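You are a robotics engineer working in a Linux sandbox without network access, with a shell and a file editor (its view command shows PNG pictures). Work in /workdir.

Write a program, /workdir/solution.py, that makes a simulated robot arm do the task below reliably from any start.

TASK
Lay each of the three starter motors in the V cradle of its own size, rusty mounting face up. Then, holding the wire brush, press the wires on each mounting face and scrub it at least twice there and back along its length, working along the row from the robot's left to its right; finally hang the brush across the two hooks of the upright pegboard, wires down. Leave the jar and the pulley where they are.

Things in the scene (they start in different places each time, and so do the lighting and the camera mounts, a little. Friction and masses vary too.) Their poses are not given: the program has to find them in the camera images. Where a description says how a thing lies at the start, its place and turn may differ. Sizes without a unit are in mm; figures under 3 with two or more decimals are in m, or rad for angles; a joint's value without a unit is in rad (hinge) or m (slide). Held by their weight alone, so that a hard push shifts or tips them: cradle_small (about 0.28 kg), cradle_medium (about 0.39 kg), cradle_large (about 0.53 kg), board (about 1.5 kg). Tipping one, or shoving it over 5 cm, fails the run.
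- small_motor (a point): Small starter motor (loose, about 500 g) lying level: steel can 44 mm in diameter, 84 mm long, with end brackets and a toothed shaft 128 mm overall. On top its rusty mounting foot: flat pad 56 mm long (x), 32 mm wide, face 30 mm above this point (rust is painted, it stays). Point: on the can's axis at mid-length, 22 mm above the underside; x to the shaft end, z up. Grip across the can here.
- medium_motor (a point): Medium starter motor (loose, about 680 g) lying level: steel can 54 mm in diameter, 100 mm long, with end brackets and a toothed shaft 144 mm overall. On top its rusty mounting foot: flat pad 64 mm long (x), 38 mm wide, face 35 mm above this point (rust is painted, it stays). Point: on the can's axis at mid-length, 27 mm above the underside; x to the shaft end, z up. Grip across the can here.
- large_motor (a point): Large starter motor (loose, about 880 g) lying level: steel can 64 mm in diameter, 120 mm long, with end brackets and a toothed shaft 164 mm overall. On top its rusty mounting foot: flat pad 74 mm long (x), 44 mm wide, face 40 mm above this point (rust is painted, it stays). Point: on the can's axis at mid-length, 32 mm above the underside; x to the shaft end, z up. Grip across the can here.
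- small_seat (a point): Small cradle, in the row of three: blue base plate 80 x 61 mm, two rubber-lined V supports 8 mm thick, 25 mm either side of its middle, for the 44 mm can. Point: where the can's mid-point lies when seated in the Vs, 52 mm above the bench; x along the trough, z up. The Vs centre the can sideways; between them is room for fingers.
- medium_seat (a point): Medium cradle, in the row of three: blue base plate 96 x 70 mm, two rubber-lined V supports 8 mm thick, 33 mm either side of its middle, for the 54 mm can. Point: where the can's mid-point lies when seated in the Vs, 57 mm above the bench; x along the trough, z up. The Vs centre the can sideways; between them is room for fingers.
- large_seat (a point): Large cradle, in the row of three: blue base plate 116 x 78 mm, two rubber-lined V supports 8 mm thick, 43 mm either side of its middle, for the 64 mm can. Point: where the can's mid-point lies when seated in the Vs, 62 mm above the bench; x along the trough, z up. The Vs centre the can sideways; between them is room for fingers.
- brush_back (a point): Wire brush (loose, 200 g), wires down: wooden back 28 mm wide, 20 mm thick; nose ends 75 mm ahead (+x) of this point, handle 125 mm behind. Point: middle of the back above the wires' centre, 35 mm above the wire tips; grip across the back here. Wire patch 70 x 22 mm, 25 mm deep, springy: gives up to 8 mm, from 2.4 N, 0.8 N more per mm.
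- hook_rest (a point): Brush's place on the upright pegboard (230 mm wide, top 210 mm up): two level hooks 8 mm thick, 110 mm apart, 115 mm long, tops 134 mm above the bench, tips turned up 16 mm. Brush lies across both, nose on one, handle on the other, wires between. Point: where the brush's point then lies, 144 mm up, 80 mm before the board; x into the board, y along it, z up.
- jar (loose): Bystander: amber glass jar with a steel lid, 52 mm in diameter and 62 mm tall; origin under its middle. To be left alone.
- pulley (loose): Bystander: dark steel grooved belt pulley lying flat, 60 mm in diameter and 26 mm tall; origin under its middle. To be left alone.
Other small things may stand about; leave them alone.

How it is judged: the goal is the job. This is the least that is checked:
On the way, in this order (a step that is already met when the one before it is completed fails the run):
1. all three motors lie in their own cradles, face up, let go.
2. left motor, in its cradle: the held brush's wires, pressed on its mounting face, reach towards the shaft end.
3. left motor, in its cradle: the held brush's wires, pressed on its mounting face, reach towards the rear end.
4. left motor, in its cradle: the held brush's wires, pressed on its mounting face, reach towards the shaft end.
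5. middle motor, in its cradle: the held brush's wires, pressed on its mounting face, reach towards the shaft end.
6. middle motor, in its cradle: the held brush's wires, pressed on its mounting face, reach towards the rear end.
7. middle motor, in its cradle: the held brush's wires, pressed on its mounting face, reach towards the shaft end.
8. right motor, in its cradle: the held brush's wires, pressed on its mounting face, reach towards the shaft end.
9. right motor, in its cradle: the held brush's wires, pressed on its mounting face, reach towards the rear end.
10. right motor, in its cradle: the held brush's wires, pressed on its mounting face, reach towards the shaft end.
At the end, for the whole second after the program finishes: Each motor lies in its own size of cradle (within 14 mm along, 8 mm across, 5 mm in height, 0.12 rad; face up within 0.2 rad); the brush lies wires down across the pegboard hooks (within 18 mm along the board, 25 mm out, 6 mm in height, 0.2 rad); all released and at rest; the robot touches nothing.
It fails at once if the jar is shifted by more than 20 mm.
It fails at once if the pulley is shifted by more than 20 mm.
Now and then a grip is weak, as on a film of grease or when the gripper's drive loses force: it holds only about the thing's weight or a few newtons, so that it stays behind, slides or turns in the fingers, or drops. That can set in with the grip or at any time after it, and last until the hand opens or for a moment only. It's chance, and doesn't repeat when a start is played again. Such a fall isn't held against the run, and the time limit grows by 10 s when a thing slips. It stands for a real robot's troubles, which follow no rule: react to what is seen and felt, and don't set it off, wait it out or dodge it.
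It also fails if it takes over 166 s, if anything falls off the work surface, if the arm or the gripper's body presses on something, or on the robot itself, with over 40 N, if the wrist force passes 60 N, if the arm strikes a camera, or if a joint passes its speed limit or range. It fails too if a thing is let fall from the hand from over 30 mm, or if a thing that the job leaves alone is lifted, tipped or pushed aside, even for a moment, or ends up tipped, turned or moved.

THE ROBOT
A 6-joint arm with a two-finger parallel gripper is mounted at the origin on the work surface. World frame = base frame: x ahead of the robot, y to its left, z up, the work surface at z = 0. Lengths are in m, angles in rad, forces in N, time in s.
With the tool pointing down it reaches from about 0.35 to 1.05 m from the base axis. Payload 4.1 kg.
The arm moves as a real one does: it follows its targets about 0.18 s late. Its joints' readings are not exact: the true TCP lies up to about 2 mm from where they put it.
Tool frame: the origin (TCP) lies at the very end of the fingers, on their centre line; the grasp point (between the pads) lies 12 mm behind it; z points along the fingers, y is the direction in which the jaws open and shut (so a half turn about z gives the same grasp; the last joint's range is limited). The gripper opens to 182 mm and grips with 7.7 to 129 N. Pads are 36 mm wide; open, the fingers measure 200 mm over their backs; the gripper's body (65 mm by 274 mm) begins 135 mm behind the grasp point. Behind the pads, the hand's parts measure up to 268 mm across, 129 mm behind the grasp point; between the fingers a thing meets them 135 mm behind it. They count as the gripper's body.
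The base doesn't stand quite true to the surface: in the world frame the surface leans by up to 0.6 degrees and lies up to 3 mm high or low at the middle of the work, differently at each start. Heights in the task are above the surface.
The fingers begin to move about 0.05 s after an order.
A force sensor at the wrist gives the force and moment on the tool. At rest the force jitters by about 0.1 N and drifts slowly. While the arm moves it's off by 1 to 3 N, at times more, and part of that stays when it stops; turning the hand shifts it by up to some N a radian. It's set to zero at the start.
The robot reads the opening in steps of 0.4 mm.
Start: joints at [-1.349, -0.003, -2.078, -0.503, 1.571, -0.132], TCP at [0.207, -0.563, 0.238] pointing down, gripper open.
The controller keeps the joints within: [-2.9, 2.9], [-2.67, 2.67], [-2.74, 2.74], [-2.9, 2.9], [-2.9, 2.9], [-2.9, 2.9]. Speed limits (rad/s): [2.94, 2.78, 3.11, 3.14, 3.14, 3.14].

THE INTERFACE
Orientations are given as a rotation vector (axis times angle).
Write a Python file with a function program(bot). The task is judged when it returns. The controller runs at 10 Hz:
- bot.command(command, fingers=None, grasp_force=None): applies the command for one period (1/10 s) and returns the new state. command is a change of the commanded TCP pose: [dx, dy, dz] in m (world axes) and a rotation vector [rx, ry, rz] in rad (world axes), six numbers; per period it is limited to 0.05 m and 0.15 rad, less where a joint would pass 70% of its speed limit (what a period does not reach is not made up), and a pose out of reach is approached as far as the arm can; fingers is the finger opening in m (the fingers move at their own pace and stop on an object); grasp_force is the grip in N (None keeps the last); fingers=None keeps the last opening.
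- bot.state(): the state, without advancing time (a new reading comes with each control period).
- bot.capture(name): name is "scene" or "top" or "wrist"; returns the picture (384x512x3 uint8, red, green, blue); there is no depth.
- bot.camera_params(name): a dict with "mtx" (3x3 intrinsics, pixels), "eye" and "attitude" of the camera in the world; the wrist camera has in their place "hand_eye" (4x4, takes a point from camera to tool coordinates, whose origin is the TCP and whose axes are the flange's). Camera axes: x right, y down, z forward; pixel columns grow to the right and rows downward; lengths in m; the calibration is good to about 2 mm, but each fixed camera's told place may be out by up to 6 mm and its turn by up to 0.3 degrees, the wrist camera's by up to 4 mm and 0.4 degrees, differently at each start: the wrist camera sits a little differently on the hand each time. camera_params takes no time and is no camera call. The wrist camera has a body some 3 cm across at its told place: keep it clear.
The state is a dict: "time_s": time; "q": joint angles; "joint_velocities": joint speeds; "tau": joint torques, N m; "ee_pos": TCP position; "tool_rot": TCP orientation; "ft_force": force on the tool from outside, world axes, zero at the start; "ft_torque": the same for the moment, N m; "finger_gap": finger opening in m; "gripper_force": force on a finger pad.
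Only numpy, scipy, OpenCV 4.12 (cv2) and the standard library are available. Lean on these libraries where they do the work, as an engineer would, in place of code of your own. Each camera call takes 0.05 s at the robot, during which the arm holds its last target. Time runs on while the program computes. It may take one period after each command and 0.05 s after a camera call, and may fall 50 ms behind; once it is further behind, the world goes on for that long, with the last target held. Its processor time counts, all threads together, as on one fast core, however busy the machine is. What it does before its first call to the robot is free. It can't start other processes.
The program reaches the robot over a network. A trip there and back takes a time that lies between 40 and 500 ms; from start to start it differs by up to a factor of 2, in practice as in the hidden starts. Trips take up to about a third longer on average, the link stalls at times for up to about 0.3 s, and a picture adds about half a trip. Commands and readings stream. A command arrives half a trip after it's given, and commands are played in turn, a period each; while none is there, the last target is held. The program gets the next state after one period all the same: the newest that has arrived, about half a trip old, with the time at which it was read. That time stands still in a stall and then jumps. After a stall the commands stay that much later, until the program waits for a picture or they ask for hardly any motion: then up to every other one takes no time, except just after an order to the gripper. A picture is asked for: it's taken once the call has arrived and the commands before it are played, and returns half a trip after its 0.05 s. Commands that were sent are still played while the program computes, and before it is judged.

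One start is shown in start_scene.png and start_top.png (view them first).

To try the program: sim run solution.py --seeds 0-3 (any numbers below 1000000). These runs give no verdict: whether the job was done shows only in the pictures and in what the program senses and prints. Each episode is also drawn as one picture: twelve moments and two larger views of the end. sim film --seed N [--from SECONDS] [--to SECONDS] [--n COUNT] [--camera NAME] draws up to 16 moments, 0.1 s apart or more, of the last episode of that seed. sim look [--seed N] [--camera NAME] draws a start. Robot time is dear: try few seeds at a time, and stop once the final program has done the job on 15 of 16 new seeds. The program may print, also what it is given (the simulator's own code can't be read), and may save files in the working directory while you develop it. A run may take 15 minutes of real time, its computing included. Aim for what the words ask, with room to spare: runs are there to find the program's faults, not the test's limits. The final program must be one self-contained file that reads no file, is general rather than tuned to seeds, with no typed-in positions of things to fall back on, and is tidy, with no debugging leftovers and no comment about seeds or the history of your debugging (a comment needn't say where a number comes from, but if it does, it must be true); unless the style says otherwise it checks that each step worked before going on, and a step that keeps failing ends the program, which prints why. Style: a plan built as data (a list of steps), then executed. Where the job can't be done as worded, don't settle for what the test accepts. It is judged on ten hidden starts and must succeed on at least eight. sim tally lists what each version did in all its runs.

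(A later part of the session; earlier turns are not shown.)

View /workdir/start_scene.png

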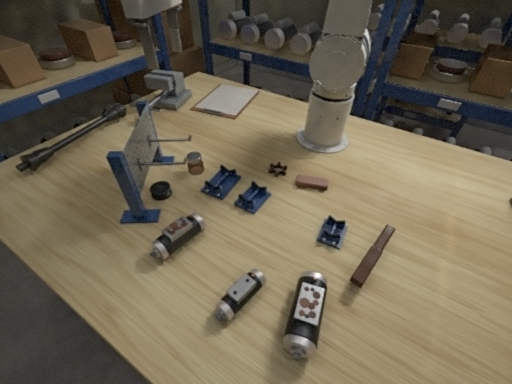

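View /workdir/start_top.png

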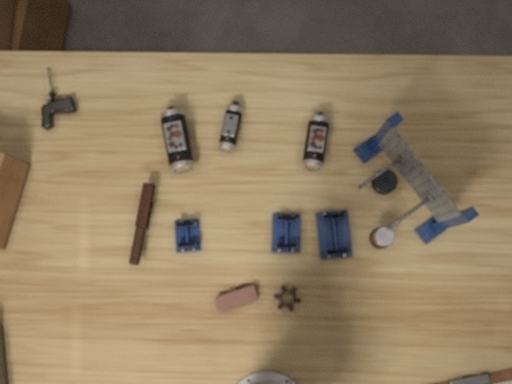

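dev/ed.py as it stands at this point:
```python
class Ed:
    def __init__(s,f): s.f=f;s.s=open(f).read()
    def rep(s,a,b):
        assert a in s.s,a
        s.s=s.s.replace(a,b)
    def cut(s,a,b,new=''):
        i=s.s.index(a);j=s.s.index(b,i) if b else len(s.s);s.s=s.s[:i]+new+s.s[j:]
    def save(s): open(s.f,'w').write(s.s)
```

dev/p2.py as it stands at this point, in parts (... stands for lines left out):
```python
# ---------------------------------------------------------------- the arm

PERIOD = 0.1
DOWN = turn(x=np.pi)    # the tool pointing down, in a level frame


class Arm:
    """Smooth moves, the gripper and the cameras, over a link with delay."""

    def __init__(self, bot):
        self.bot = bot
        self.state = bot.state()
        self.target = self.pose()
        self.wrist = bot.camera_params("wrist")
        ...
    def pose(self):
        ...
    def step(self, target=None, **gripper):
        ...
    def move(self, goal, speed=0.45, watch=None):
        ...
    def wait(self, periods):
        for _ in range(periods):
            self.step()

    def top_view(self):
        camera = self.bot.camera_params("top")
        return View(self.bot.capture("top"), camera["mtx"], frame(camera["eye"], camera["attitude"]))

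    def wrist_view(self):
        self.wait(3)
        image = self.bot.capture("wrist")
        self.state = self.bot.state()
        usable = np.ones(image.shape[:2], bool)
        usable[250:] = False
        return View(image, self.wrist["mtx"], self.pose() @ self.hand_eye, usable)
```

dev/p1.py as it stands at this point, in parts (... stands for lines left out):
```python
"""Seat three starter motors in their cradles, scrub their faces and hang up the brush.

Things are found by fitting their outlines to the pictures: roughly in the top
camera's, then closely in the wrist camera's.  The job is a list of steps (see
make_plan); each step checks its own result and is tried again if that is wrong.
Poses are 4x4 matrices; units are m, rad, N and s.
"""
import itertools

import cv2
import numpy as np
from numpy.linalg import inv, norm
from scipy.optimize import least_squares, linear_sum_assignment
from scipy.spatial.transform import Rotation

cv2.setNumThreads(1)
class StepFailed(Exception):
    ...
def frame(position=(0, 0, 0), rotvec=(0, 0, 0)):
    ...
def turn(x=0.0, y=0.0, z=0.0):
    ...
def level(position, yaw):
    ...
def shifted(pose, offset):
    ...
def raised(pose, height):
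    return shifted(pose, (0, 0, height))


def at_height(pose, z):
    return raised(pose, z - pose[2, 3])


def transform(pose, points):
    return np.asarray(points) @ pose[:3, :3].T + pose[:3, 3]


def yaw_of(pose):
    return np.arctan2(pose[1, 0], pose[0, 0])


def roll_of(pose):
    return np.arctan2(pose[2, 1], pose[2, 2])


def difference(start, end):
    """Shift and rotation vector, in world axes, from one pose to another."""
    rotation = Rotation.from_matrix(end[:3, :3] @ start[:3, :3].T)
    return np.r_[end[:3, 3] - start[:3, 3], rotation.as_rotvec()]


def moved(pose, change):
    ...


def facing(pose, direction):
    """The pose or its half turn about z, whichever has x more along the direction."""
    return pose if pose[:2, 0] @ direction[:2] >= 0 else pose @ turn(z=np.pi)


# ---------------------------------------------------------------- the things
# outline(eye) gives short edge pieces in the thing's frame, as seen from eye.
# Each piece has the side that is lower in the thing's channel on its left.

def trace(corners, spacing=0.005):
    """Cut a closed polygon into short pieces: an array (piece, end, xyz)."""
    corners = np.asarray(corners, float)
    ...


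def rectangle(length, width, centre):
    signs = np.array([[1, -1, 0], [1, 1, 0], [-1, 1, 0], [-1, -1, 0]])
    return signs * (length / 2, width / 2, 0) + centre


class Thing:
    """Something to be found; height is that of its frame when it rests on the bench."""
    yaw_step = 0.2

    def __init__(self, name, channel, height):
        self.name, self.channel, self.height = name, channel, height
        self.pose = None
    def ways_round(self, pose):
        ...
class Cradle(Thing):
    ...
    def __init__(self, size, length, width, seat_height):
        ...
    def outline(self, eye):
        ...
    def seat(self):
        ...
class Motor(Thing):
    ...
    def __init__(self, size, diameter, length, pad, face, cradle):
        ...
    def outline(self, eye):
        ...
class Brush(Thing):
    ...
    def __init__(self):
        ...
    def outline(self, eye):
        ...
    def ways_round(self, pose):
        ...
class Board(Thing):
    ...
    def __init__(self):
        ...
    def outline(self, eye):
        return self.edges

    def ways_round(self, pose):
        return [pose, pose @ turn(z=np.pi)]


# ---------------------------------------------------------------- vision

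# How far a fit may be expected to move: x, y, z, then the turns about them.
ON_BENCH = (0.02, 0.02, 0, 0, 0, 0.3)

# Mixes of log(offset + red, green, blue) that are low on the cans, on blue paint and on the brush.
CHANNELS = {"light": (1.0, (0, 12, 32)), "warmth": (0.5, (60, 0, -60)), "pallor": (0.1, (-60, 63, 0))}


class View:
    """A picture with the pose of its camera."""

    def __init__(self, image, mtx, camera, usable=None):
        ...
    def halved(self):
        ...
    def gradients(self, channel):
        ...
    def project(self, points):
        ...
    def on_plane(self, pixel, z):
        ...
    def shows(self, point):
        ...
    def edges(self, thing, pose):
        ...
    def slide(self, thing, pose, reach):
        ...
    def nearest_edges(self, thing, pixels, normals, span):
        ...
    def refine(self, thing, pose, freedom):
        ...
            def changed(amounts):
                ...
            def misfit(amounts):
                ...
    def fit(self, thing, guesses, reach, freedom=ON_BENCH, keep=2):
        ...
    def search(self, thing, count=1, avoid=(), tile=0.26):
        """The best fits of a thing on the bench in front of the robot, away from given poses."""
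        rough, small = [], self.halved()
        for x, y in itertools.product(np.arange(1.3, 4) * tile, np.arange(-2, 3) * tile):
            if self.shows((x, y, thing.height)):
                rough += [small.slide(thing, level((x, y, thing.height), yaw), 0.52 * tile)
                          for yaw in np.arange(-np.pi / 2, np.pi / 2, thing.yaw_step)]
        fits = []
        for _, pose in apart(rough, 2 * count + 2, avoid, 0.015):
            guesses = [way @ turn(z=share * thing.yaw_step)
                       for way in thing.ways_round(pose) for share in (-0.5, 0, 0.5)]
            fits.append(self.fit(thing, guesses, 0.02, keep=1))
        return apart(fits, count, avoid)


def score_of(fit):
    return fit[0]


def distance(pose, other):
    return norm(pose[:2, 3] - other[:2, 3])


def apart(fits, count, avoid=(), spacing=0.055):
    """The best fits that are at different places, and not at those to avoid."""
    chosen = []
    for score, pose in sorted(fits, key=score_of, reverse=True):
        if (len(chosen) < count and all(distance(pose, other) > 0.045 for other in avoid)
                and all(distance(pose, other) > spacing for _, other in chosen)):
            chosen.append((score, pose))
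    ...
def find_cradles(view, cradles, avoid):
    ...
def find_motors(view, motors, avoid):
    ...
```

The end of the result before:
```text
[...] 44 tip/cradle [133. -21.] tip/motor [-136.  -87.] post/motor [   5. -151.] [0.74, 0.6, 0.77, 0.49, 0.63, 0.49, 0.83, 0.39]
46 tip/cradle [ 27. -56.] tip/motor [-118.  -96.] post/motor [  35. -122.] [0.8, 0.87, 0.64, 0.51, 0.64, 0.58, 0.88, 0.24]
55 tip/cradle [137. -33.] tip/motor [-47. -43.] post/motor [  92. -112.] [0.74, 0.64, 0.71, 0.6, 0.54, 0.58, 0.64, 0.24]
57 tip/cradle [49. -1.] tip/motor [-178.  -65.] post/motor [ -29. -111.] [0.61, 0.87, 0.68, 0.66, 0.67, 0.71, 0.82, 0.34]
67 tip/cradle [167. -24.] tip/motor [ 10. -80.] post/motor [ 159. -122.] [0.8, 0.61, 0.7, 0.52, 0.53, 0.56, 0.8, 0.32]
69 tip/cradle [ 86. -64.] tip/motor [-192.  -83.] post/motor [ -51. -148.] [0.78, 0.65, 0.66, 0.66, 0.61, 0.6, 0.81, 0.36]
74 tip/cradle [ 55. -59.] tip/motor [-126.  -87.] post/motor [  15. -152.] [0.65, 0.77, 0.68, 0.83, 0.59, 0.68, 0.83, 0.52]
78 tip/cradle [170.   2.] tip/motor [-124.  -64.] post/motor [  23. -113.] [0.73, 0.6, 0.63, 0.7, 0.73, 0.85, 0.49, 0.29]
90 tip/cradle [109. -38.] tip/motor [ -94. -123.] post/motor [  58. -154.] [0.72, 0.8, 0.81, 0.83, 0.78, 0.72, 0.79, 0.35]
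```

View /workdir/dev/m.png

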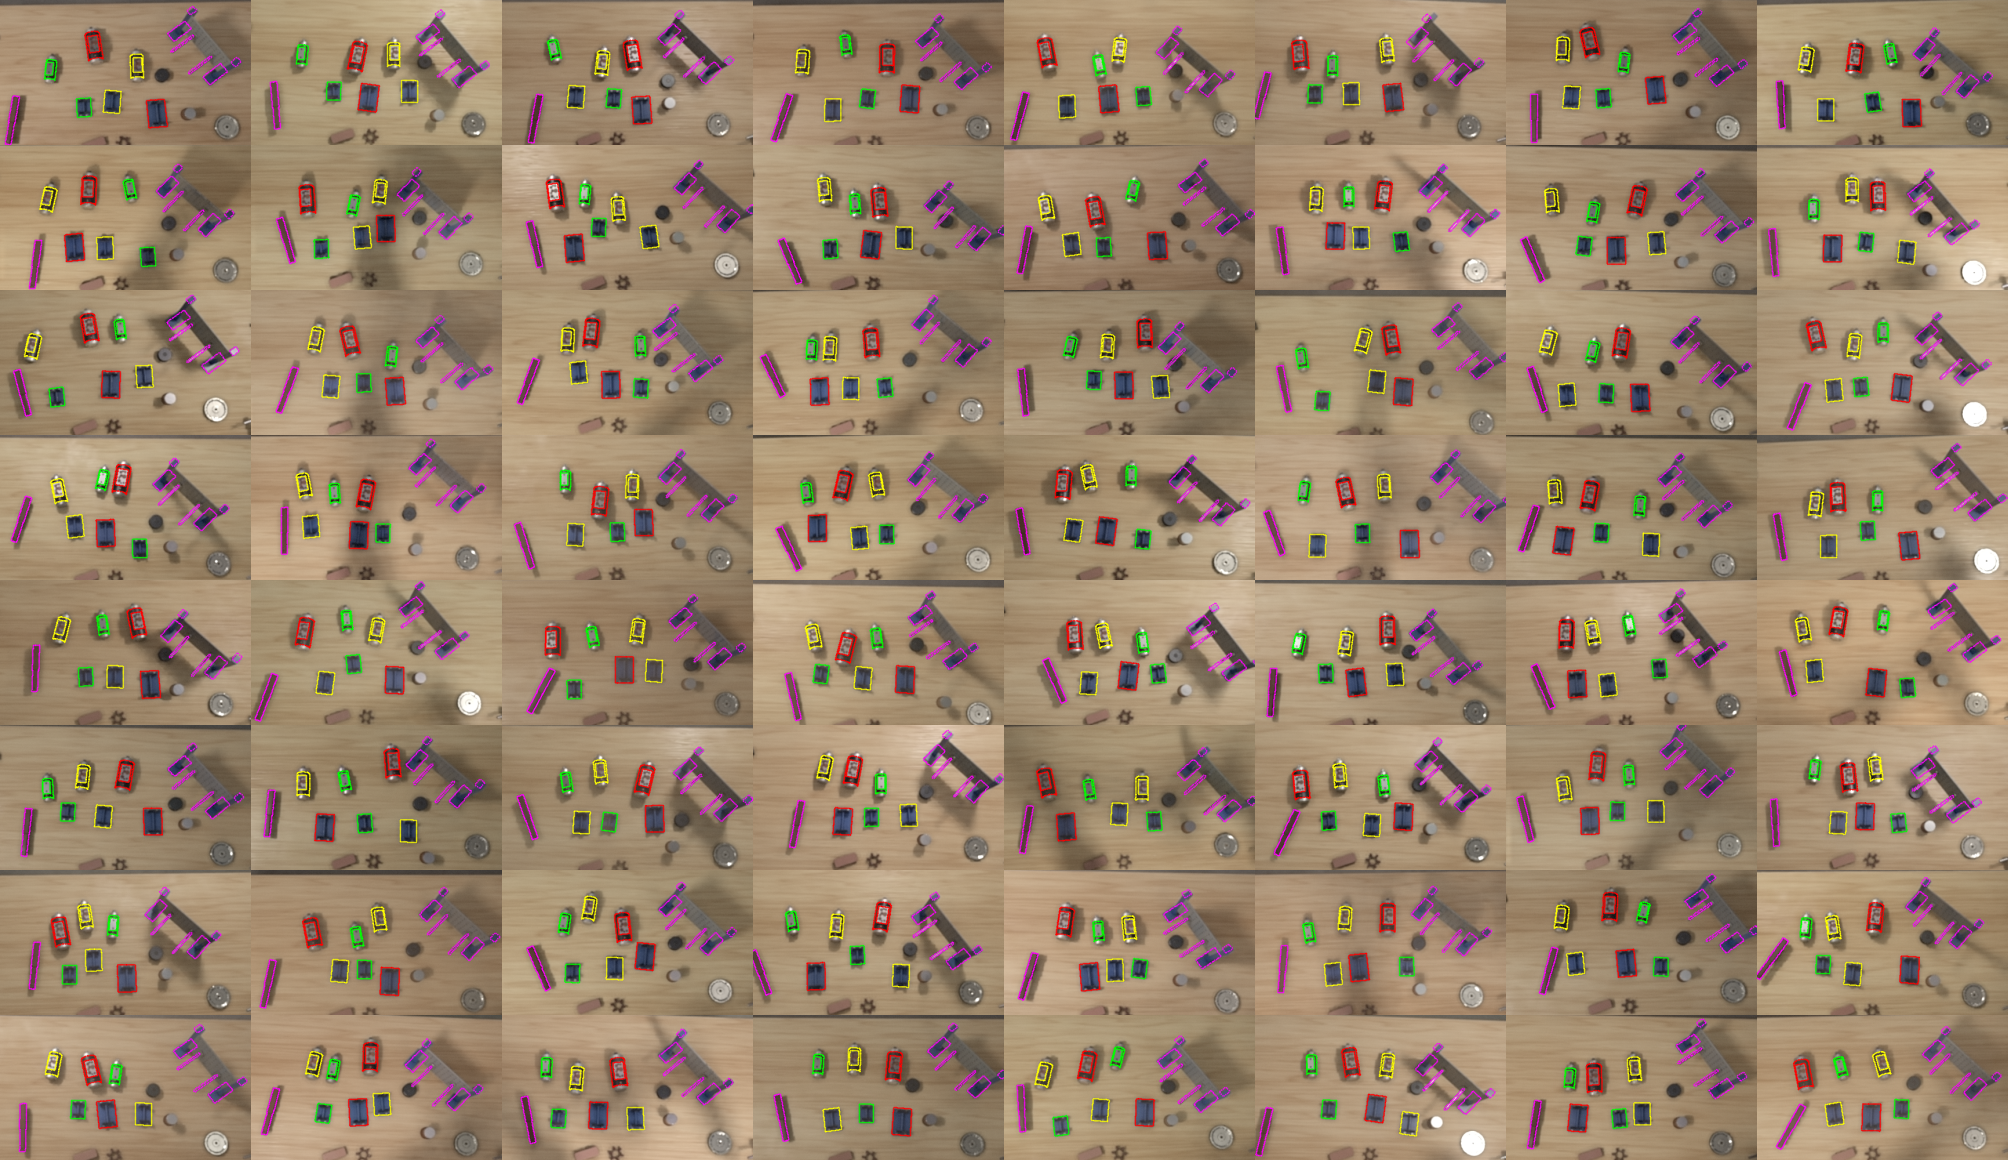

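```bash
cd /workdir; cp dev/p1.py solution.py; cat >> solution.py <<'E'


# ---------------------------------------------------------------- the arm

PERIOD = 0.1
DOWN = turn(x=np.pi)        # the tool pointing down, in a level frame
BODY = box((-0.035, 0.035), (-0.137, 0.137), (-0.30, -0.141))
CAMERA_BODY = box((0.055, 0.10), (-0.045, 0.0), (-0.27, -0.22))


class Arm:
    """Smooth moves, the gripper and the cameras, over a link with delay."""

    def __init__(self, bot):
        self.bot = bot
        self.state = bot.state()
        self.fresh = True       # the last step brought a new reading
        self.target = self.pose()
        self.opening = self.gap()
        self.wrist_mtx = bot.camera_params("wrist")["mtx"]
        self.hand_eye = np.array(bot.camera_params("wrist")["hand_eye"])

    def pose(self):
        return frame(self.state["ee_pos"], self.state["tool_rot"])

    def gap(self):
        return self.state["finger_gap"]

    def upward_force(self):
        return self.state["ft_force"][2]

    def step(self, target=None, **gripper):
        target = self.target if target is None else target
        before = self.state["time_s"]
        self.state = self.bot.command(difference(self.target, target), **gripper)
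        self.fresh = self.state["time_s"] > before
        self.target = target

    def wait_for(self, condition, seconds, readings=2):
        """Hold still until the condition is true in successive readings; False on time-out."""
        run = 0
        for _ in range(round(seconds / PERIOD)):
            self.step()
            run = run + self.fresh if condition() else 0
            if run >= readings:
                return True
        return False

    def move(self, goal, speed=0.45, watch=None):
        """Go straight to the goal, calling watch() after every period."""
        start, change = self.target, difference(self.target, goal)
        length, angle = norm(change[:3]), norm(change[3:])
        duration = max(1.5 * length / speed, 1.5 * angle / 1.2, np.sqrt(6 * length / 1.5))
        for share in np.linspace(0, 1, int(duration / PERIOD + 1.9))[1:]:
            self.step(moved(start, change * share ** 2 * (3 - 2 * share)))
            if watch:
                watch()

    def follow(self, path, speed=0.45, watch=None):
        for goal in path:
            self.move(goal, speed, watch)

    def settle(self):
        """Wait until the arm rests at its target, making up motion that was lost."""
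        def arrived():
            error = difference(self.target, self.pose())
            return (norm(error[:3]) < 0.004 and norm(error[3:]) < 0.015
                    and np.abs(self.state["joint_velocities"]).max() < 0.02)

        for _ in range(2):
            if self.wait_for(arrived, 2.0, readings=1):
                return
            goal, self.target = self.target, self.pose()
            self.move(goal, 0.05)
        raise StepFailed("the arm does not reach its target")

    def resting_force(self):
        """The upward force once the arm has come to rest."""
        self.settle()
        forces = [self.upward_force()]
        for _ in range(2):
            self.step()
            forces.append(self.upward_force())
        return np.median(forces)

    def lower(self, goal, force, watch=None):
        """Creep down to about the goal, until the upward force passes the given one."""
        while self.upward_force() < force:
            error = goal[:3, 3] - self.state["ee_pos"]
            height = self.target[2, 3] - goal[2, 3]
            if height < -0.018:
                return False
            speed = np.clip(1.2 * (height - 0.002), 0.005, 0.03)
            self.step(shifted(self.target, self.fresh * np.r_[0.15 * error[:2], -speed * PERIOD]))
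            if watch:
                watch()
        return True

    def open(self, opening, wait=False):
        self.opening = opening
        self.step(fingers=opening)
        if wait and not self.wait_for(lambda: abs(self.gap() - opening) < 0.004, 3.0, readings=1):
            raise StepFailed("the fingers do not open")

    def close(self, force):
        self.step(fingers=0.0, grasp_force=force)
        return self.wait_for(lambda: self.state["gripper_force"] > 0.8 * force, 1.5)

    def top_view(self):
        camera = self.bot.camera_params("top")
        return View(self.bot.capture("top"), camera["mtx"],
                    frame(camera["eye"], camera["attitude"]))

    def wrist_view(self):
        self.settle()
        image = self.bot.capture("wrist")
        self.state = self.bot.state()
        rim = self.wrist_mtx @ transform(inv(self.hand_eye), (BODY[1, 0], 0, BODY[1, 2]))
        usable = np.ones(image.shape[:2], bool)
        usable[int(rim[1] / rim[2]):] = False
        return View(image, self.wrist_mtx, self.pose() @ self.hand_eye, usable)


# ---------------------------------------------------------------- keeping clear of the pegboard

class Planner:
    """Picks tool paths that keep the hand and its load away from a cloud of points.

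    A load is None or (thing, its pose in the tool frame).
    """

    def __init__(self, points):
        self.points = points

    def clearance(self, path, opening, load):
        poses = [path[-1]]
        for start, end in zip(path, path[1:]):
            change = difference(start, end)
            count = int(norm(change[:3]) / 0.015 + norm(change[3:]) / 0.15) + 1
            poses += [moved(start, change * i / count) for i in range(count)]
        points = np.concatenate([transform(inv(pose), self.points) for pose in poses])
        reach = opening / 2 + 0.009
        fingers = box((-0.02, 0.02), (-reach, reach), (BODY[1, 2], 0))
        gaps = [gap_to_box(points, part) for part in (BODY, CAMERA_BODY, fingers)]
        if load:
            thing, hold = load
            points = transform(inv(hold), points)
            gaps += [gap_to_box(points, part) for part in thing.boxes]
        return min(gaps)

    def way_out(self, pose, height, opening, load):
        """Clearance and path from a grip pose up to the height, sidestepping a hook if need be."""
        sidesteps = [(0, 0, 0), (0.04, 0, 0.045), (-0.04, 0, 0.045)]
        sidesteps += [(0, 0.025, 0.045)] if load else []
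        sidesteps += [(-0.07, 0, 0.012), (-0.11, 0, 0.012)]

        def path(sidestep):
            aside = shifted(pose, transform(turn(z=yaw_of(pose)), sidestep))
            return [pose, raised(pose, sidestep[2]), aside, at_least(aside, height)]

        return first_clear(((self.clearance(way, opening, load), way)
                            for way in map(path, sidesteps)), 0.014)

    def route(self, start, goal, opening, load):
        """Path between two poses that both lie above the things on the bench."""
        def paths():
            yield [start, goal]
            middle = moved(start, difference(start, goal) / 2)
            away = (middle[:3, 3] - self.points.mean(axis=0)) * (1, 1, 0)
            top = max(start[2, 3], goal[2, 3])
            for height in (top, top + 0.07, top + 0.14):
                ends = at_height(start, height), at_height(goal, height)
                yield [start, *ends, goal]
                for detour in (0.06, 0.14):
                    via = at_height(shifted(middle, away * detour / norm(away)), height)
                    yield [start, ends[0], via, ends[1], goal]

        at_ends = min(self.clearance([pose], opening, load) for pose in (start, goal))
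        return first_clear(((self.clearance(way, opening, load), way) for way in paths()),
                           min(0.03, at_ends - 0.001))[1]


def first_clear(options, wanted):
    """The first (clearance, option) with the wanted clearance, failing that the clearest."""
    tried = []
    for option in options:
        if score_of(option) >= wanted:
            return option
        tried.append(option)
    return max(tried, key=score_of)


# ---------------------------------------------------------------- the job

AHEAD = np.array([1.0, 0.0])
CRUISE = 0.13           # fingertip height that clears a seated motor
FIRM_GRIP = 30.0
FINGER_ROOM = 0.013     # opening beyond a thing's width
PRESS = 5.2             # scrubbing force, near the middle of the wires' travel
STROKE_CYCLES = 3
GOOD_FIT = 0.5


class Job:
    """What is known about the scene, and the actions the plan is made of."""

    def __init__(self, bot):
        self.arm = Arm(bot)
        self.motors = [
            Motor("small", 0.50, 0.044, 0.084, (0.056, 0.032), 0.030, (0.080, 0.061, 0.052)),
            Motor("medium", 0.68, 0.054, 0.100, (0.064, 0.038), 0.035, (0.096, 0.070, 0.057)),
            Motor("large", 0.88, 0.064, 0.120, (0.074, 0.044), 0.040, (0.116, 0.078, 0.062))]
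        self.cradles = [motor.cradle for motor in self.motors]
        self.brush, self.nose, self.board = Brush(), BrushNose(), Board()
        self.planner = None
        self.load = None            # (thing, its pose in the tool frame) while one is held
        self.brush_home = None      # where the brush lay: a free place to put it down
        self.nose_in_hand = None    # the brush as the wrist camera saw it when it was gripped

    # ---- looking

    def survey(self):
        """Find everything roughly, from above."""
        view = self.arm.top_view()
        accept(self.board, view.search(self.board)[0], 0.15)
        accept(self.brush, view.search(self.brush)[0], 0.35)
        avoid = self.board.posts()
        for cradle, fit in zip(self.cradles, find_cradles(view, self.cradles, avoid)):
            accept(cradle, fit, 0.2)
        fits = find_motors(view, self.motors, avoid + [cradle.pose for cradle in self.cradles])
        if len(fits) < len(self.motors):
            raise StepFailed("fewer than three motors are to be seen")
        for motor, fit in zip(self.motors, fits):
            accept(motor, fit, 0.35)
        self.planner = Planner(self.board.surface())
        self.brush_home = self.brush.pose

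    def travel(self, goal, speed=0.45, watch=None):
        path = self.planner.route(self.arm.target, goal, self.arm.opening, self.load)
        self.arm.follow(path, speed, watch)

    def view_of(self, pose, height=CRUISE, twist=0.0):
        """A picture taken with the wrist camera straight above the pose."""
        spot = facing(level(pose[:3, 3], yaw_of(pose)), AHEAD) @ turn(z=twist)
        tool = at_height(spot @ DOWN @ frame(-self.arm.hand_eye[:3, 3]),
                         max(height, pose[2, 3] + 0.065))
        options = (raised(tool, rise) for rise in (0, 0.05, 0.11))
        self.travel(first_clear(((self.planner.clearance([option], self.arm.opening, None), option)
                                 for option in options), 0.025)[1])
        return self.arm.wrist_view()

    def calibrate(self):
        """Correct the wrist camera's place: a cradle must not seem to move as the hand turns."""
        self.arm.open(0.07)
        self.arm.move(at_least(self.arm.target, 0.27))
        cradle = max(self.cradles, key=lambda cradle: cradle.pose[1, 3])
        seen, axes = [], []
        for twist in (-0.75, 0.75):
            view = self.view_of(cradle.pose, twist=twist)
            accept(cradle, view.fit(cradle, nearby(cradle.pose), 0.03), 0.35)
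            seen.append(cradle.pose[:2, 3])
            axes.append(self.arm.pose()[:2, :2])
        offset = np.linalg.solve(axes[0] - axes[1], seen[1] - seen[0])
        if norm(offset) > 0.012:
            raise StepFailed("the two views of the cradle disagree")
        self.arm.hand_eye[:2, 3] += offset

    def measure_board(self):
        view = self.view_of(self.board.pose @ frame((-0.03, 0, 0)), height=0.25)
        accept(self.board, view.fit(self.board, nearby(self.board.pose), 0.03, ON_BENCH_ANY_HEIGHT),
               0.2)
        self.planner = Planner(self.board.surface())

    def measure_cradle(self, cradle):
        view = self.view_of(cradle.pose)
        accept(cradle, view.fit(cradle, nearby(cradle.pose, 0.4), 0.05), 0.3)

    def measure(self, thing):
        """Look closely at a motor or the brush; search for it if it is not as last known."""
        others = [motor.pose for motor in self.motors if thing not in (motor, self.brush)]
        for _ in range(2):
            view = self.view_of(thing.pose, CRUISE + 0.06 * thing.fallen)
            if not thing.fallen:
                guesses = [pose for way in thing.ways_round(thing.pose) for pose in nearby(way)]
                fit = view.fit(thing, guesses, 0.03, thing.freedom)
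                if score_of(fit) > GOOD_FIT:
                    thing.pose = fit[1]
                    return view
            score, pose = view.rummage(thing, thing.pose, others)
            thing.pose = pose if score > 0.35 else self.search_bench(thing, others)
            thing.fallen = False
        raise StepFailed(f"the {thing.name} cannot be made out")

    def search_bench(self, thing, others):
        """Move out of the top camera's way and look for the thing all over the bench."""
        self.travel(at_height(self.board.pose @ DOWN, 0.28))
        self.arm.settle()
        return self.arm.top_view().search(thing, avoid=others)[0][1]

    # ---- picking up and putting down

    def carry_height(self, thing, hold):
        """The tool height at which the held thing passes over the motors."""
        top = max(motor.pose[2, 3] + motor.face for motor in self.motors if motor is not thing)
        return max(top, 0.07) + 0.02 + thing.height + inv(hold)[2, 3]

    def way_out(self, pose, load):
        height = self.carry_height(*load) if load else CRUISE
        return self.planner.way_out(pose, max(height, pose[2, 3] + 0.07), self.arm.opening, load)

    def choose_hold(self, thing, places):
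        """The most upright grip that keeps clear of the pegboard with the thing at these poses."""
        def options():
            for lean in (0, -0.2, 0.2, -0.35, 0.35, -0.5, 0.5):
                tip_room = (thing.height - 0.010 - 0.018 * abs(np.sin(lean))) / np.cos(lean)
                hold = inv(turn(y=lean) @ DOWN @ frame((0, 0, min(0.014, tip_room))))
                yield min(self.way_out(place @ inv(hold), (thing, hold))[0] for place in places), hold

        clearance, hold = first_clear(options(), 0.014)
        if clearance < 0.003:
            raise StepFailed(f"the pegboard leaves no room to handle the {thing.name}")
        return hold

    def grip(self, thing, tool):
        """Close the fingers on the thing, with the tool at the given pose."""
        arm = self.arm
        path = self.way_out(tool, None)[1][::-1]
        self.travel(path[0])
        self.empty_force = arm.resting_force()

        def unobstructed():
            if arm.upward_force() > self.empty_force + 10:
                arm.step(raised(arm.pose(), 0.005))
                arm.move(at_least(arm.target, path[0][2, 3]))
                raise StepFailed(f"the fingers met something on the way to the {thing.name}")

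        arm.follow(path, 0.12, unobstructed)
        arm.settle()
        firm = arm.close(FIRM_GRIP)
        if not firm or abs(arm.gap() - thing.width) > 0.004:
            gap = arm.gap()
            self.let_go()
            raise StepFailed(f"no firm grip on the {thing.name} (opening {gap * 1000:.0f} mm)")
        hold = inv(arm.pose()) @ thing.pose
        hold[1, 3] = 0      # the jaws centre it
        self.load, self.held_gap = (thing, hold), arm.gap()

    def lift(self):
        """Raise the load, after weighing it just off its support."""
        arm, (thing, _) = self.arm, self.load
        path = self.way_out(arm.target, self.load)[1]
        arm.move(raised(path[0], 0.010), 0.05)
        weight = self.empty_force - arm.resting_force()
        if weight < 0.5 * thing.weight or self.grip_changed():
            self.touch_down(path[0])
            raise StepFailed(f"the {thing.name} did not come up with the hand")
        arm.follow([at_least(pose, arm.target[2, 3]) for pose in path[1:]], 0.2, self.still_held)

    def grip_changed(self):
        return (abs(self.arm.gap() - self.held_gap) > 0.0015
                or self.arm.state["gripper_force"] < 0.6 * FIRM_GRIP)

    def still_held(self):
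        """Watch over a move: if the load is gone, note where it fell and give up the step."""
        if self.arm.gap() < 0.008:
            (thing, hold), self.load = self.load, None
            thing.pose, thing.fallen = self.arm.pose() @ hold, True
            self.arm.move(at_least(self.arm.target, CRUISE))
            self.arm.open(self.arm.opening)
            raise StepFailed(f"the {thing.name} slipped out of the hand")

    def put_down(self, place):
        """Carry the load to the place, set it down by feel and let go."""
        arm, (thing, hold) = self.arm, self.load
        tool = place @ inv(hold)
        path = self.way_out(tool, self.load)[1][::-1]
        self.travel(path[0], 0.35, self.still_held)
        arm.settle()
        if not self.grip_changed() or distance(path[0], tool) > 0.001:
            hover = 0.02 if distance(path[0], tool) < 0.001 else 0.012
            arm.follow([at_least(pose, tool[2, 3] + hover) for pose in path], 0.15, self.still_held)
        thing.pose = place
        self.touch_down(tool)

    def touch_down(self, tool):
        """Lower the load until it is borne, in a grip soft enough to yield, and let go."""
        arm, (thing, _) = self.arm, self.load
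        arm.step(grasp_force=6 + thing.weight)
        arm.settle()
        borne = arm.lower(tool, self.empty_force + 1.0, self.still_held)
        arm.step(raised(arm.target, 0.001))
        self.let_go()
        if not borne:
            raise StepFailed(f"nothing was felt under the {thing.name}")

    def let_go(self):
        self.load = None
        self.arm.open(self.arm.opening, wait=True)
        self.arm.follow(self.way_out(self.arm.target, None)[1], 0.15)

    # ---- the motors

    def seating_order(self):
        """The motors in an order in which none is laid against one that is still waiting."""
        def room(order):
            return min([0.015] + [first.gap_to(first.cradle.seat(), later)
                                  for first, later in itertools.combinations(order, 2)])

        return max(itertools.permutations(self.motors), key=room)

    def is_seated(self, motor):
        """Look at the motor and tell whether it lies well in its cradle."""
        view = self.measure(motor)
        cradle = motor.cradle
        if distance(motor.pose, cradle.pose) > 0.05:
            return False
        if not is_near(motor.pose, cradle.seat(), SEATED):
            score, pose = view.fit(cradle, nearby(cradle.pose, 0.2), 0.02)
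            cradle.pose = pose if score > 0.35 else cradle.pose
        return is_near(motor.pose, cradle.seat(), SEATED)

    def seat(self, motor):
        """Lay the motor in its cradle, unless it is seen to lie there already."""
        if motor.fallen or distance(motor.pose, motor.cradle.pose) < 0.05:
            if self.is_seated(motor):
                return
            if distance(motor.pose, motor.cradle.pose) > 0.05:
                self.measure_cradle(motor.cradle)
        else:
            self.measure_cradle(motor.cradle)
            self.measure(motor)
        self.arm.open(motor.width + FINGER_ROOM)
        motor.pose = facing(motor.resting_pose(), AHEAD)
        seat = facing(motor.cradle.seat(), AHEAD)
        self.grip(motor, motor.pose @ inv(self.choose_hold(motor, [motor.pose, seat])))
        self.lift()
        self.put_down(seat)
        if not self.is_seated(motor):
            raise StepFailed(f"the {motor.name} does not lie true in its cradle")

    # ---- the brush

    def see_nose(self, guess):
        """Score and tool-frame pose of the held brush, from the part that the camera sees."""
        view, tool = self.arm.wrist_view(), self.arm.pose()
        score, pose = view.fit(self.nose, [tool @ guess], 0.01, IN_HAND)
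        return score, inv(tool) @ pose

    def brush_has_slipped(self):
        score, pose = self.see_nose(self.nose_in_hand)
        self.still_held()
        tip = (0.06, 0, 0)
        shift = transform(pose, tip) - transform(self.nose_in_hand, tip)
        return self.grip_changed() or score < 0.3 or norm(shift) > 0.006

    def check_brush(self):
        """If the brush has moved in the fingers, put it back on the bench for a new grip."""
        if self.brush_has_slipped():
            self.return_brush()
            raise StepFailed("the brush moved in the fingers")

    def brush_place(self, pose):
        """The pose or its half turn: whichever keeps the hand that holds the brush facing ahead."""
        return facing(pose, AHEAD * self.load[1][0, 0])

    def return_brush(self):
        self.put_down(self.brush_place(self.brush_home))

    def take_brush(self):
        """Pick up the brush, unless it is in the hand already."""
        if self.load:
            return
        brush = self.brush
        self.arm.open(brush.width + FINGER_ROOM + 0.005)
        self.measure(brush)
        brush.pose = brush.resting_pose()
        self.grip(brush, facing(brush.pose, AHEAD) @ DOWN @ frame((0, 0, 0.012)))
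        self.nose_in_hand = self.see_nose(self.load[1])[1]
        self.lift()
        self.check_brush()

    def stroke(self, motor):
        """Tool pose over the middle of the motor's face, and the shift to a stroke's end."""
        face = self.brush_place(level(motor.pose[:3, 3], yaw_of(motor.pose)))
        face = at_height(face, motor.cradle.seat_height + motor.face + self.brush.height)
        reach = face[:3, 0] * 0.42 * motor.pad[0]

        def options():
            for skew in (0, 0.15, 0.3, 0.6, 0.9, 1.2):
                for aside in (0, motor.pad[1] / 2 - 0.012):
                    tool = shifted(face, (0, aside, 0)) @ turn(z=skew) @ inv(self.load[1])
                    sweep = [shifted(tool, reach), shifted(tool, -reach), tool, raised(tool, 0.025)]
                    yield self.planner.clearance(sweep, self.brush.width, self.load), tool

        clearance, tool = first_clear(options(), 0.008)
        if clearance < 0.002:
            raise StepFailed(f"the hooks leave no room to scrub the {motor.name}")
        return tool, reach

    def scrub(self, motor):
        """Press the wires on the motor's face and stroke it from end to end."""
        arm = self.arm
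        self.take_brush()
        tool, reach = self.stroke(motor)
        above = at_least(raised(tool, 0.02), self.carry_height(*self.load))
        arm.move(at_least(arm.target, above[2, 3]), watch=self.still_held)
        self.travel(above, 0.35, self.still_held)
        arm.move(raised(tool, 0.014), 0.1, self.still_held)
        free = arm.resting_force()
        touched = arm.lower(tool, free + 3.0, self.still_held)
        ends = self.rub(tool, reach, free) if touched else 0
        arm.move(at_height(arm.target, above[2, 3]), 0.1, self.still_held)
        self.check_brush()
        if ends < 5:
            self.return_brush()
            raise StepFailed(f"the wires did not stay pressed on the {motor.name}")

    def rub(self, tool, reach, free):
        """Stroke to and fro at a steady force; count the ends reached in one pressed run."""
        arm = self.arm
        touch = height = arm.target[2, 3]
        phases = np.linspace(0, 2 * np.pi * STROKE_CYCLES, 16 * STROKE_CYCLES + 1)
        ends, run, last_end = 0, 0, 0
        for share in np.r_[np.zeros(3), np.sin(phases), np.zeros(3)]:
            force = arm.upward_force() - free
            height += arm.fresh * np.clip(0.0002 * (force - PRESS), -0.0005, 0.001)
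            height = max(height, touch - 0.006)
            arm.step(at_height(shifted(tool, share * reach), height))
            self.still_held()
            along = (arm.state["ee_pos"] - tool[:3, 3]) @ reach / (reach @ reach)
            if force < 2.0:
                run, last_end = 0, 0
            elif abs(along) > 0.75 and np.sign(along) != last_end:
                run, last_end = run + 1, np.sign(along)
            ends = max(ends, run)
            if self.grip_changed():
                break
        return ends

    def hang_brush(self):
        """Lay the brush across the hooks and look at how it lies."""
        self.take_brush()
        rest = self.brush_place(self.board.rest())
        self.put_down(rest)
        self.measure(self.brush)
        if not is_near(self.brush.pose, rest, HUNG):
            raise StepFailed("the brush does not lie true on the hooks")
        self.planner = Planner(np.r_[self.board.surface(), self.brush.surface()])

    def withdraw(self):
        self.travel(at_least(self.arm.target, 0.25))
        self.arm.settle()


# Allowed error along, across, in height (as far as a picture tells it), and about those axes.
SEATED = (0.008, 0.004, 0.015, 0.12, 0.15, 0.06)
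HUNG = (0.010, 0.015, 0.020, 0.15, 0.15, 0.10)


def is_near(pose, goal, tolerances):
    error = difference(np.eye(4), inv(goal) @ facing(pose, goal[:2, 0]))
    return np.all(np.abs(error) < tolerances)


def nearby(pose, spread=0.1):
    """The pose, and the same turned a little either way."""
    return [moved(pose, np.array([0, 0, 0, 0, 0, yaw]))
            for yaw in np.arange(-spread, spread + 0.01, 0.05)]


def accept(thing, fit, least_score):
    if score_of(fit) < least_score:
        raise StepFailed(f"the {thing.name} cannot be made out")
    thing.pose = fit[1]


# ---------------------------------------------------------------- the plan

TRIES = 5
Step = namedtuple("Step", "name action args", defaults=[()])


def make_plan(job):
    """The whole job as a list of steps, for the scene that the survey found."""
    row = sorted(job.motors, key=lambda motor: -motor.cradle.pose[1, 3])
    return [
        Step("calibrate the wrist camera", job.calibrate),
        Step("measure the pegboard", job.measure_board),
        *[Step(f"seat the {motor.name}", job.seat, (motor,)) for motor in job.seating_order()],
        Step("take the brush", job.take_brush),
        *[Step(f"scrub the {motor.name}", job.scrub, (motor,)) for motor in row],
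        Step("hang up the brush", job.hang_brush),
        *[Step(f"check the {motor.name}", job.seat, (motor,)) for motor in row[::-1]],
        Step("withdraw", job.withdraw),
    ]


def execute(plan):
    """Run the steps in turn, retrying those that fail; False if one keeps failing."""
    for step in plan:
        for attempt in range(1, TRIES + 1):
            try:
                step.action(*step.args)
            except StepFailed as reason:
                print(f"{step.name}: try {attempt} failed: {reason}")
            else:
                print(f"{step.name}: done")
                break
        else:
            print(f"Stopped: could not {step.name} in {TRIES} tries.")
            return False
    return True


def program(bot):
    job = Job(bot)
    if execute([Step("survey the bench", job.survey)]) and execute(make_plan(job)):
        print("The job is done.")
E
cd dev; python3 - <<'E'
from ed import Ed
e=Ed('../solution.py')
e.rep('import itertools\n','import itertools\nfrom collections import namedtuple\n')
e.rep('def transform(','''def at_least(pose, z):
    return at_height(pose, max(z, pose[2, 3]))


def transform(''')
e.cut('def roll_of','def difference')
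e.cut('def distance(','def apart')
e.rep('def difference(','''def distance(pose, other):
    """The level distance between two poses."""
    return norm(pose[:2, 3] - other[:2, 3])


def difference(''')
e.rep('''# ---------------------------------------------------------------- the things''','''def box(*ranges):
    """Lowest and highest corner of the box with these x, y and z ranges."""
    return np.array(ranges).T


def gap_to_box(points, corners):
    return norm(points - np.clip(points, *corners), axis=-1).min()


def grid(xs, ys, zs):
    return np.array(list(itertools.product(xs, ys, zs)))


# ---------------------------------------------------------------- the things''')
e.cut('# How far a fit may','# Mixes of')
e.cut('class Thing:','# ---------------------------------------------------------------- vision','''# How far a fit may be expected to move: along a thing's x, y, z, then about them.
ON_BENCH = (0.02, 0.02, 0, 0, 0, 0.3)
ON_BENCH_ANY_HEIGHT = (0.02, 0.02, 0.005, 0, 0, 0.3)
IN_HAND = (0.02, 0.005, 0.02, 0, 0, 0.05)


class Thing:
    """Something to be found; height is that of its frame when it rests on the bench."""
    yaw_step = 0.2

    def __init__(self, name, channel, height):
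        self.name, self.channel, self.height = name, channel, height
        self.pose = None

    def ways_round(self, pose):
        """The poses that look much like this one."""
        return [pose]


class Cradle(Thing):
    """Frame: the middle of the base plate's top, x along the trough."""

    def __init__(self, size, length, width, seat_height):
        super().__init__(f"{size} cradle", "warmth", 0.004)
        self.plate = trace(rectangle(length, width, (0, 0, 0)))
        self.seat_height = seat_height

    def outline(self, eye):
        return self.plate

    def seat(self):
        return at_height(self.pose, self.seat_height)


class Board(Thing):
    """Frame: midway between the tops of the two feet, x into the board."""
    yaw_step = 0.1

    def __init__(self):
        super().__init__("pegboard", "warmth", 0.008)
        parts = []
        for side in (-1, 1):
            parts += [rectangle(0.100, 0.046, (0, side * 0.123, 0)),            # foot
                      rectangle(0.030, 0.022, (0, side * 0.126, 0.204)),        # top of the post
                      rectangle(0.115, 0.008, (-0.078, side * 0.055, 0.122))]   # hook
        self.edges = np.concatenate([trace(part, 0.007) for part in parts])

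    def outline(self, eye):
        return self.edges

    def ways_round(self, pose):
        return [pose, pose @ turn(z=np.pi)]

    def posts(self):
        return [self.pose @ frame(point) for point in grid([0], [-0.123, 0, 0.123], [0, 0.2])]

    def rest(self):
        """The brush's pose on the hooks."""
        return at_height(self.pose @ level((-0.098, 0, 0), np.pi / 2), 0.144)

    def surface(self):
        """Points on the parts that the hand could meet."""
        heights, sides = np.linspace(0.084, 0.204, 5), (-0.059, -0.051, 0.051, 0.059)
        return transform(self.pose, np.r_[
            grid((-0.015, 0.015), (-0.137, 0.115, 0.137), heights),
            grid([-0.018], np.linspace(-0.1, 0.1, 7), heights[::2]),
            grid(np.linspace(-0.135, -0.035, 6), sides, (0.119, 0.125)),
            grid([-0.141], sides, (0.13, 0.142))])


class Loose(Thing):
    """Something to be carried."""

    def __init__(self, name, channel, height, width, mass):
        super().__init__(name, channel, height)
        self.width, self.weight = width, 9.81 * mass
        self.fallen = False     # it left the hand, and pose only tells where

    def usual_heights(self):
        return [self.height]

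    def resting_pose(self):
        """The pose, set level at a known height if that is what the picture shows."""
        for height in self.usual_heights():
            if abs(self.pose[2, 3] - height) < 0.014 and abs(self.pose[2, 0]) < 0.12:
                roll = np.arctan2(self.pose[2, 1], self.pose[2, 2])
                return level((*self.pose[:2, 3], height), yaw_of(self.pose)) @ turn(x=roll)
        return self.pose


class Motor(Loose):
    """Frame: the middle of the can, x along it, z out of the mounting face."""
    freedom = (0.02, 0.02, 0.01, 0.3, 0.1, 0.3)
    tilts = [(0, 0), (0.4, 0), (-0.4, 0), (0, 0.35), (0, -0.35)]

    def __init__(self, size, mass, diameter, length, pad, face, cradle):
        super().__init__(f"{size} motor", "light", diameter / 2, diameter, mass)
        self.radius, self.length, self.pad, self.face = diameter / 2, length, pad, face
        self.cradle = Cradle(size, *cradle)
        both = np.array([-1, 1])
        self.boxes = [box(both * (length / 2 + 0.015), both * self.radius, both * self.radius),
                      box(both * (length / 2 + 0.032), both * 0.012, both * 0.012),
                      box(both * pad[0] / 2, both * pad[1] / 2, (0, face))]
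        self.pad_edges = trace(rectangle(*pad, (0, 0, face))[::-1])

    def outline(self, eye):
        spread = np.arccos(self.radius / norm(eye[1:]))
        angles = np.arctan2(eye[1], eye[2]) + np.arcsin(np.linspace(-1, 1, 11) * np.sin(spread))
        arc = np.c_[np.full(11, self.length / 2),
                    self.radius * np.sin(angles), self.radius * np.cos(angles)]
        return np.r_[trace(np.r_[arc, arc[::-1] * (-1, 1, 1)]), self.pad_edges]

    def usual_heights(self):
        return [self.height, self.cradle.seat_height]

    def gap_to(self, pose, other):
        """Room between this motor, if it lay at the pose, and another where it lies."""
        points = np.concatenate([grid(*np.linspace(*part, 5).T) for part in self.boxes])
        return gap_to_box(transform(inv(other.pose) @ pose, points), other.boxes[0])


class Brush(Loose):
    """Frame: the middle of the back above the wires, x to the nose."""
    yaw_step = 0.1
    freedom = (0.02, 0.02, 0.01, 0, 0.1, 0.3)
    tilts = [(0, 0), (0, 0.35), (0, -0.35)]
    boxes = [box((-0.125, 0.075), (-0.014, 0.014), (-0.01, 0.01)),
             box((-0.035, 0.035), (-0.011, 0.011), (-0.035, 0))]

    def __init__(self):
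        super().__init__("brush", "pallor", 0.035, 0.028, 0.2)
        side = np.array([[-0.125, -0.012, 0.008], [-0.035, -0.012, 0.008],
                         [-0.035, -0.014, 0.008], [0.075, -0.014, 0.008]])
        self.corners = np.r_[side, side[::-1] * (1, -1, 1)]
        self.edges = trace(self.corners)

    def outline(self, eye):
        return self.edges

    def ways_round(self, pose):
        return [pose, pose @ level((-0.05, 0, 0), np.pi)]

    def surface(self):
        return transform(self.pose, self.edges[::2, 0])


class BrushNose(Brush):
    """The part of the held brush that the fingers do not hide from the wrist camera."""

    def __init__(self):
        super().__init__()
        edges = trace(self.corners, 0.002)
        self.edges = edges[edges[:, :, 0].min(axis=1) > 0.025]


''')
e.rep('''def score_of''','''    def rummage(self, thing, near, avoid):
        """The best fit of a thing that has fallen about there and may lie anyhow."""
        small = self.halved()
        rough = [small.slide(thing, level((*near[:2, 3], thing.height + rise), yaw), 0.14)
                 for rise in (0, 0.03, 0.06, 0.09)
                 for yaw in np.arange(-np.pi / 2, np.pi / 2, thing.yaw_step)]
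        fits = [(0, near)]
        for _, pose in apart(rough, 4, avoid, 0.01):
            guesses = [way @ turn(z=share * thing.yaw_step) @ turn(*tilt)
                       for way in thing.ways_round(pose)
                       for share in (-0.4, 0, 0.4) for tilt in thing.tilts]
            fits.append(self.fit(thing, guesses, 0.02, thing.freedom, keep=3))
        return max(fits, key=score_of)


def score_of''')
e.rep("return apart(fits, count, avoid)\n\n\n","return apart(fits, count, avoid)\n\n")
e.rep("""        self.brush_home = None ""","""        self.held_gap = None        # the opening when it was gripped
        self.empty_force = None     # the upward force just before that
        self.brush_home = None """)
e.save()
E
cat > hooks.py <<'E'

# ---- development logging (appended to a copy of the solution)
import pickle, time as _t
np.set_printoptions(precision=1,suppress=True,linewidth=200)
_L=dict(log=[],views=[],fits=[]);_A=[];_print=print
def print(*a): _print(f"{_A[0].state['time_s']:.1f}" if _A else '',*a)
def _wrap(c,n,f):
    o=getattr(c,n)
    def w(s,*a,**k):
        r=o(s,*a,**k);f(s,r,*a,**k);return r
    setattr(c,n,w)
def _p(p): return f"{p[:3,3]*1e3} rpy {Rotation.from_matrix(p[:3,:3]).as_euler('xyz')*100}"
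_wrap(Arm,'__init__',lambda s,r,*a:_A.append(s))
_wrap(Arm,'step',lambda s,r,*a,**k:_L['log'].append((s.target,s.state)))
def _v(s,r): _L['views'].append((s.state['time_s'],r.image,r.mtx,r.camera,r.usable))
_wrap(Arm,'wrist_view',_v);_wrap(Arm,'top_view',_v)
def _f(s,r,th,*a,**k):
    if s.eye[2]<1: _L['fits'].append((len(_L['views'])-1,th.name,r,s.edges(th,r[1])[1]));print('  .fit',type(th).__name__,th.name,round(r[0],2),_p(r[1])) if not isinstance(th,BrushNose) else 0
_wrap(View,'fit',_f)
_wrap(Job,'see_nose',lambda s,r,g:print('  .nose',round(r[0],2),transform(r[1],(.06,0,0))*1e3))
_wrap(Job,'calibrate',lambda s,r:print('  .cal',(s.arm.hand_eye-s.arm.bot.camera_params('wrist')['hand_eye'])[:3,3]*1e3))
_wrap(Arm,'lower',lambda s,r,g,*a:print('  .lower',r,(s.state['ee_pos']-g[:3,3])*1e3,s.state['ft_force']))
_wrap(Job,'choose_hold',lambda s,r,*a:print('  .hold',_p(r)) if abs(r[0,2])>.01 else 0)
def _r(s,r,tool,reach,free):
    F=np.array([x[1]['ft_force'][2]-free for x in _L['log'][-50:]]);X=[(x[1]['ee_pos']-tool[:3,3])@reach/norm(reach)*1e3 for x in _L['log'][-50:]];print('  .rub',r,np.percentile(F,[0,50,100]),np.percentile(X,[0,100]))
_wrap(Job,'rub',_r)
_n=is_near
def is_near(p,g,t):
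    r=_n(p,g,t);print('  .near',r,difference(np.eye(4),inv(g)@facing(p,g[:2,0]))*[1e3,1e3,1e3,100,100,100]);return r
_prog=program
def program(bot):
    _A.clear();[v.clear() for v in _L.values()]
    try: _prog(bot)
    finally:
        n=f"dev/logs/{int(abs(bot.camera_params('top')['eye'][0])*1e7)%100000}.pkl";pickle.dump(_L,open(n,'wb'));print('LOG',n)
E
cat > show.py <<'E'
import sys,pickle,cv2,numpy as np
L=pickle.load(open(f'dev/logs/{sys.argv[1]}.pkl','rb'));t0,t1=(float(x) for x in sys.argv[2:4]) if len(sys.argv)>2 else (0,999)
ims=[]
for i,v in enumerate(L['views']):
    if not t0<=v[0]<=t1: continue
    im=v[1][...,::-1].copy();fs=[f for f in L['fits'] if f[0]==i]
    for n in {f[1] for f in fs}:
        f=max((f for f in fs if f[1]==n),key=lambda f:f[2][0])
        for q in f[3]: cv2.circle(im,tuple(np.rint(q).astype(int)),0,(0,255,0))
    im=im[:270,56:456].copy();cv2.putText(im,f'{i} t={v[0]:.1f}',(3,14),0,.5,(255,255,255));ims.append(im)
c=5 if len(ims)>9 else 3
while len(ims)%c: ims.append(ims[0]*0)
m=np.vstack([np.hstack(ims[i:i+c]) for i in range(0,len(ims),c)]);cv2.imwrite('dev/m.png',cv2.resize(m,None,fx=5/c,fy=5/c))
E
cat > go.sh <<'E'
cd /workdir; cat solution.py dev/hooks.py $2 > dev/logged.py; sim run dev/logged.py --seeds $1 > dev/out.txt 2>&1; cat dev/out.txt >> dev/all.txt
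E
mkdir -p logs; bash go.sh 0; cat out.txt
```

```text
seed 0: ran (84.77 s, 5.17 s of it while the program computed)
  peaks (forces smoothed over 0.04 s; joint_speed as a share of its limit): {'wrist_N': 23.25, 'joint_speed': 0.6}
  printed:
    0.0 survey the bench: done
    6.5   .fit Cradle large cradle 0.86 [448.8 152.3   4. ] rpy [  0.    0.  -12.9]
    9.2   .fit Cradle large cradle 0.81 [449.2 147.7   4. ] rpy [  0.    0.  -13.6]
    9.2   .cal [ 3.4 -0.7 -0. ]
    9.2 calibrate the wrist camera: done
    11.8   .fit Board pegboard 0.52 [ 693.8 -360.5    8.2] rpy [  0.    0.  -82.1]
    11.8 measure the pegboard: done
    13.7   .fit Cradle small cradle 0.85 [ 491.1 -157.4    4. ] rpy [  0.    0.  -11.9]
    15.7   .fit Motor small motor 0.83 [678.4 181.8  23.2] rpy [ 0.4  0.  16.8]
    27.4   .lower True [ 0.7  1.3 -1.6] [-4.4 -1.1  2. ]
    30.4   .fit Motor small motor 0.74 [ 491.6 -157.6   50.2] rpy [  2.5   0.9 -12.3]
    30.4   .near True [ 0.6 -0.1 -1.8  2.5  0.9 -0.4]
    30.4   .near True [ 0.6 -0.1 -1.8  2.5  0.9 -0.4]
    30.4 seat the small motor: done
    32.1   .fit Cradle medium cradle 0.88 [422.2  28.8   4. ] rpy [   0.     0.  -309.6]
    34.0   .fit Motor medium motor 0.82 [ 642.8 -113.    26.6] rpy [  1.5   0.  -25. ]
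    34.2   .hold [ -0.   -0.  -11.5] rpy [314.2 -35.   -0. ]
    39.9   .lower True [ 0.2 -0.2 10.6] [-5.4  0.8  7.2]
    41.4 seat the medium motor: try 1 failed: the medium motor did not come up with the hand
    43.3   .fit Cradle medium cradle 0.89 [422.2  29.1   4. ] rpy [   0.     0.  -309.5]
    45.2   .fit Motor medium motor 0.82 [ 643.1 -113.6   26.4] rpy [  1.8   0.  -25.2]
    45.3   .hold [ -0.   -0.  -11.5] rpy [314.2 -35.   -0. ]
    59.6 seat the medium motor: try 2 failed: the arm does not reach its target
    64.5   .fit Cradle medium cradle 0.68 [420.7  29.3   4. ] rpy [   0.     0.  -309.9]
    66.4   .fit Motor medium motor 0.17 [ 607.2 -132.6   19.2] rpy [  4.8  18.1 -28.1]
    66.4   .fit Motor medium motor 0.49 [ 548.9 -116.1  132.3] rpy [ -2.7  28.3 -24.6]
    66.4   .fit Motor medium motor 0.41 [ 530.3 -110.9    9.2] rpy [  6.8 -31.5 -24.7]
    66.4   .fit Motor medium motor 0.4 [ 562.  -119.4   73.4] rpy [  1.5 -36.1 -26.2]
    66.4   .fit Motor medium motor 0.28 [ 538.5 -136.4   36. ] rpy [-7.8 -0.1 -6.5]
    68.1   .fit Motor medium motor 0.25 [ 524.8 -137.   146.7] rpy [-13.2  33.1 -22.7]
    68.1   .fit Motor medium motor 0.46 [ 423.3 -134.4   19.5] rpy [ 26.1  -0.1 132.3]
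    68.1   .fit Motor medium motor 0.42 [ 432.9 -128.2   54.1] rpy [ 26.8  -5.3 131.6]
    68.1   .fit Motor medium motor 0.41 [ 457.3 -120.   125.3] rpy [  2.1 -18.  -24.1]
    68.1   .fit Motor medium motor 0.32 [ 433.2 -137.6   20.1] rpy [46.7 -0.1 -5.1]
    68.1 seat the medium motor: try 3 failed: the medium motor cannot be made out
    70.1   .fit Cradle medium cradle 0.74 [421.3  29.4   4. ] rpy [   0.     0.  -309.9]
    72.5   .fit Motor medium motor 0.3 [ 444.6 -167.7   17.6] rpy [ 27.3   1.3 129.2]
    72.5   .fit Motor medium motor 0.39 [ 429.  -224.1  127.9] rpy [ -1.9  13.6 134.8]
    72.5   .fit Motor medium motor 0.27 [ 497.4 -255.4   23.4] rpy [  1.6 -31.9 144.7]
    72.5   .fit Motor medium motor 0.35 [ 448.1 -229.2   30.6] rpy [   5.6   35.6 -167.6]
    72.5   .fit Motor medium motor 0.33 [ 444.2 -213.8   68.6] rpy [   7.5   41.9 -155.5]
    74.4   .fit Motor medium motor 0.18 [ 446.5 -246.1  127.7] rpy [ -8.2  11.9 127.8]
    74.4   .fit Motor medium motor 0.41 [ 437.9 -308.6  137.5] rpy [  1.4 -28.1 134.9]
    74.4   .fit Motor medium motor 0.35 [ 442.1 -296.2   29. ] rpy [-37.6  -3.7 -20.5]
    74.4   .fit Motor medium motor 0.37 [ 437.3 -311.3  120.7] rpy [  3.  -30.9 134.8]
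    74.4   .fit Motor medium motor 0.26 [ 531.7 -214.8   57.5] rpy [ -42.9    8.9 -112.7]
    74.4 seat the medium motor: try 4 failed: the medium motor cannot be made out
    77.2   .fit Cradle medium cradle 0.75 [421.7  29.3   4. ] rpy [   0.    0. -310.]
    79.9   .fit Motor medium motor 0.14 [ 433.9 -312.6  130.6] rpy [ -2.2 -30.6 142. ]
    79.9   .fit Motor medium motor 0.43 [ 460.5 -435.7   24.1] rpy [-28.8   2.2 -21.2]
    79.9   .fit Motor medium motor 0.39 [ 444.2 -406.1  120. ] rpy [  3.7 -12.5 135.5]
    79.9   .fit Motor medium motor 0.33 [ 464.  -397.7  115.6] rpy [   6.2   38.9 -162.2]
    79.9   .fit Motor medium motor 0.32 [ 488.5 -443.4   24.7] rpy [  41.8    0.3 -171.6]
    83.1   .fit Motor medium motor 0.15 [ 427.6 -456.5   20.7] rpy [-27.1  11.  -22.5]
    83.1   .fit Motor medium motor 0.51 [ 367.5 -442.5  133.2] rpy [ -2.8  28.2 -20.8]
    83.1   .fit Motor medium motor 0.38 [ 350.5 -438.6   12.9] rpy [  6.7 -33.2 -21.2]
    83.1   .fit Motor medium motor 0.42 [ 386.  -446.6   87.8] rpy [  0.2 -41.3 -22. ]
    83.1   .fit Motor medium motor 0.3 [ 334.2 -462.4   34.4] rpy [ -7.6  46.2 -11.2]
    83.1 seat the medium motor: try 5 failed: the medium motor cannot be made out
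    83.1 Stopped: could not seat the medium motor in 5 tries.
    83.1 LOG dev/logs/14684.pkl
seed 0 drawn, picture: /workdir/pics/film_4_0.png
1 run
```

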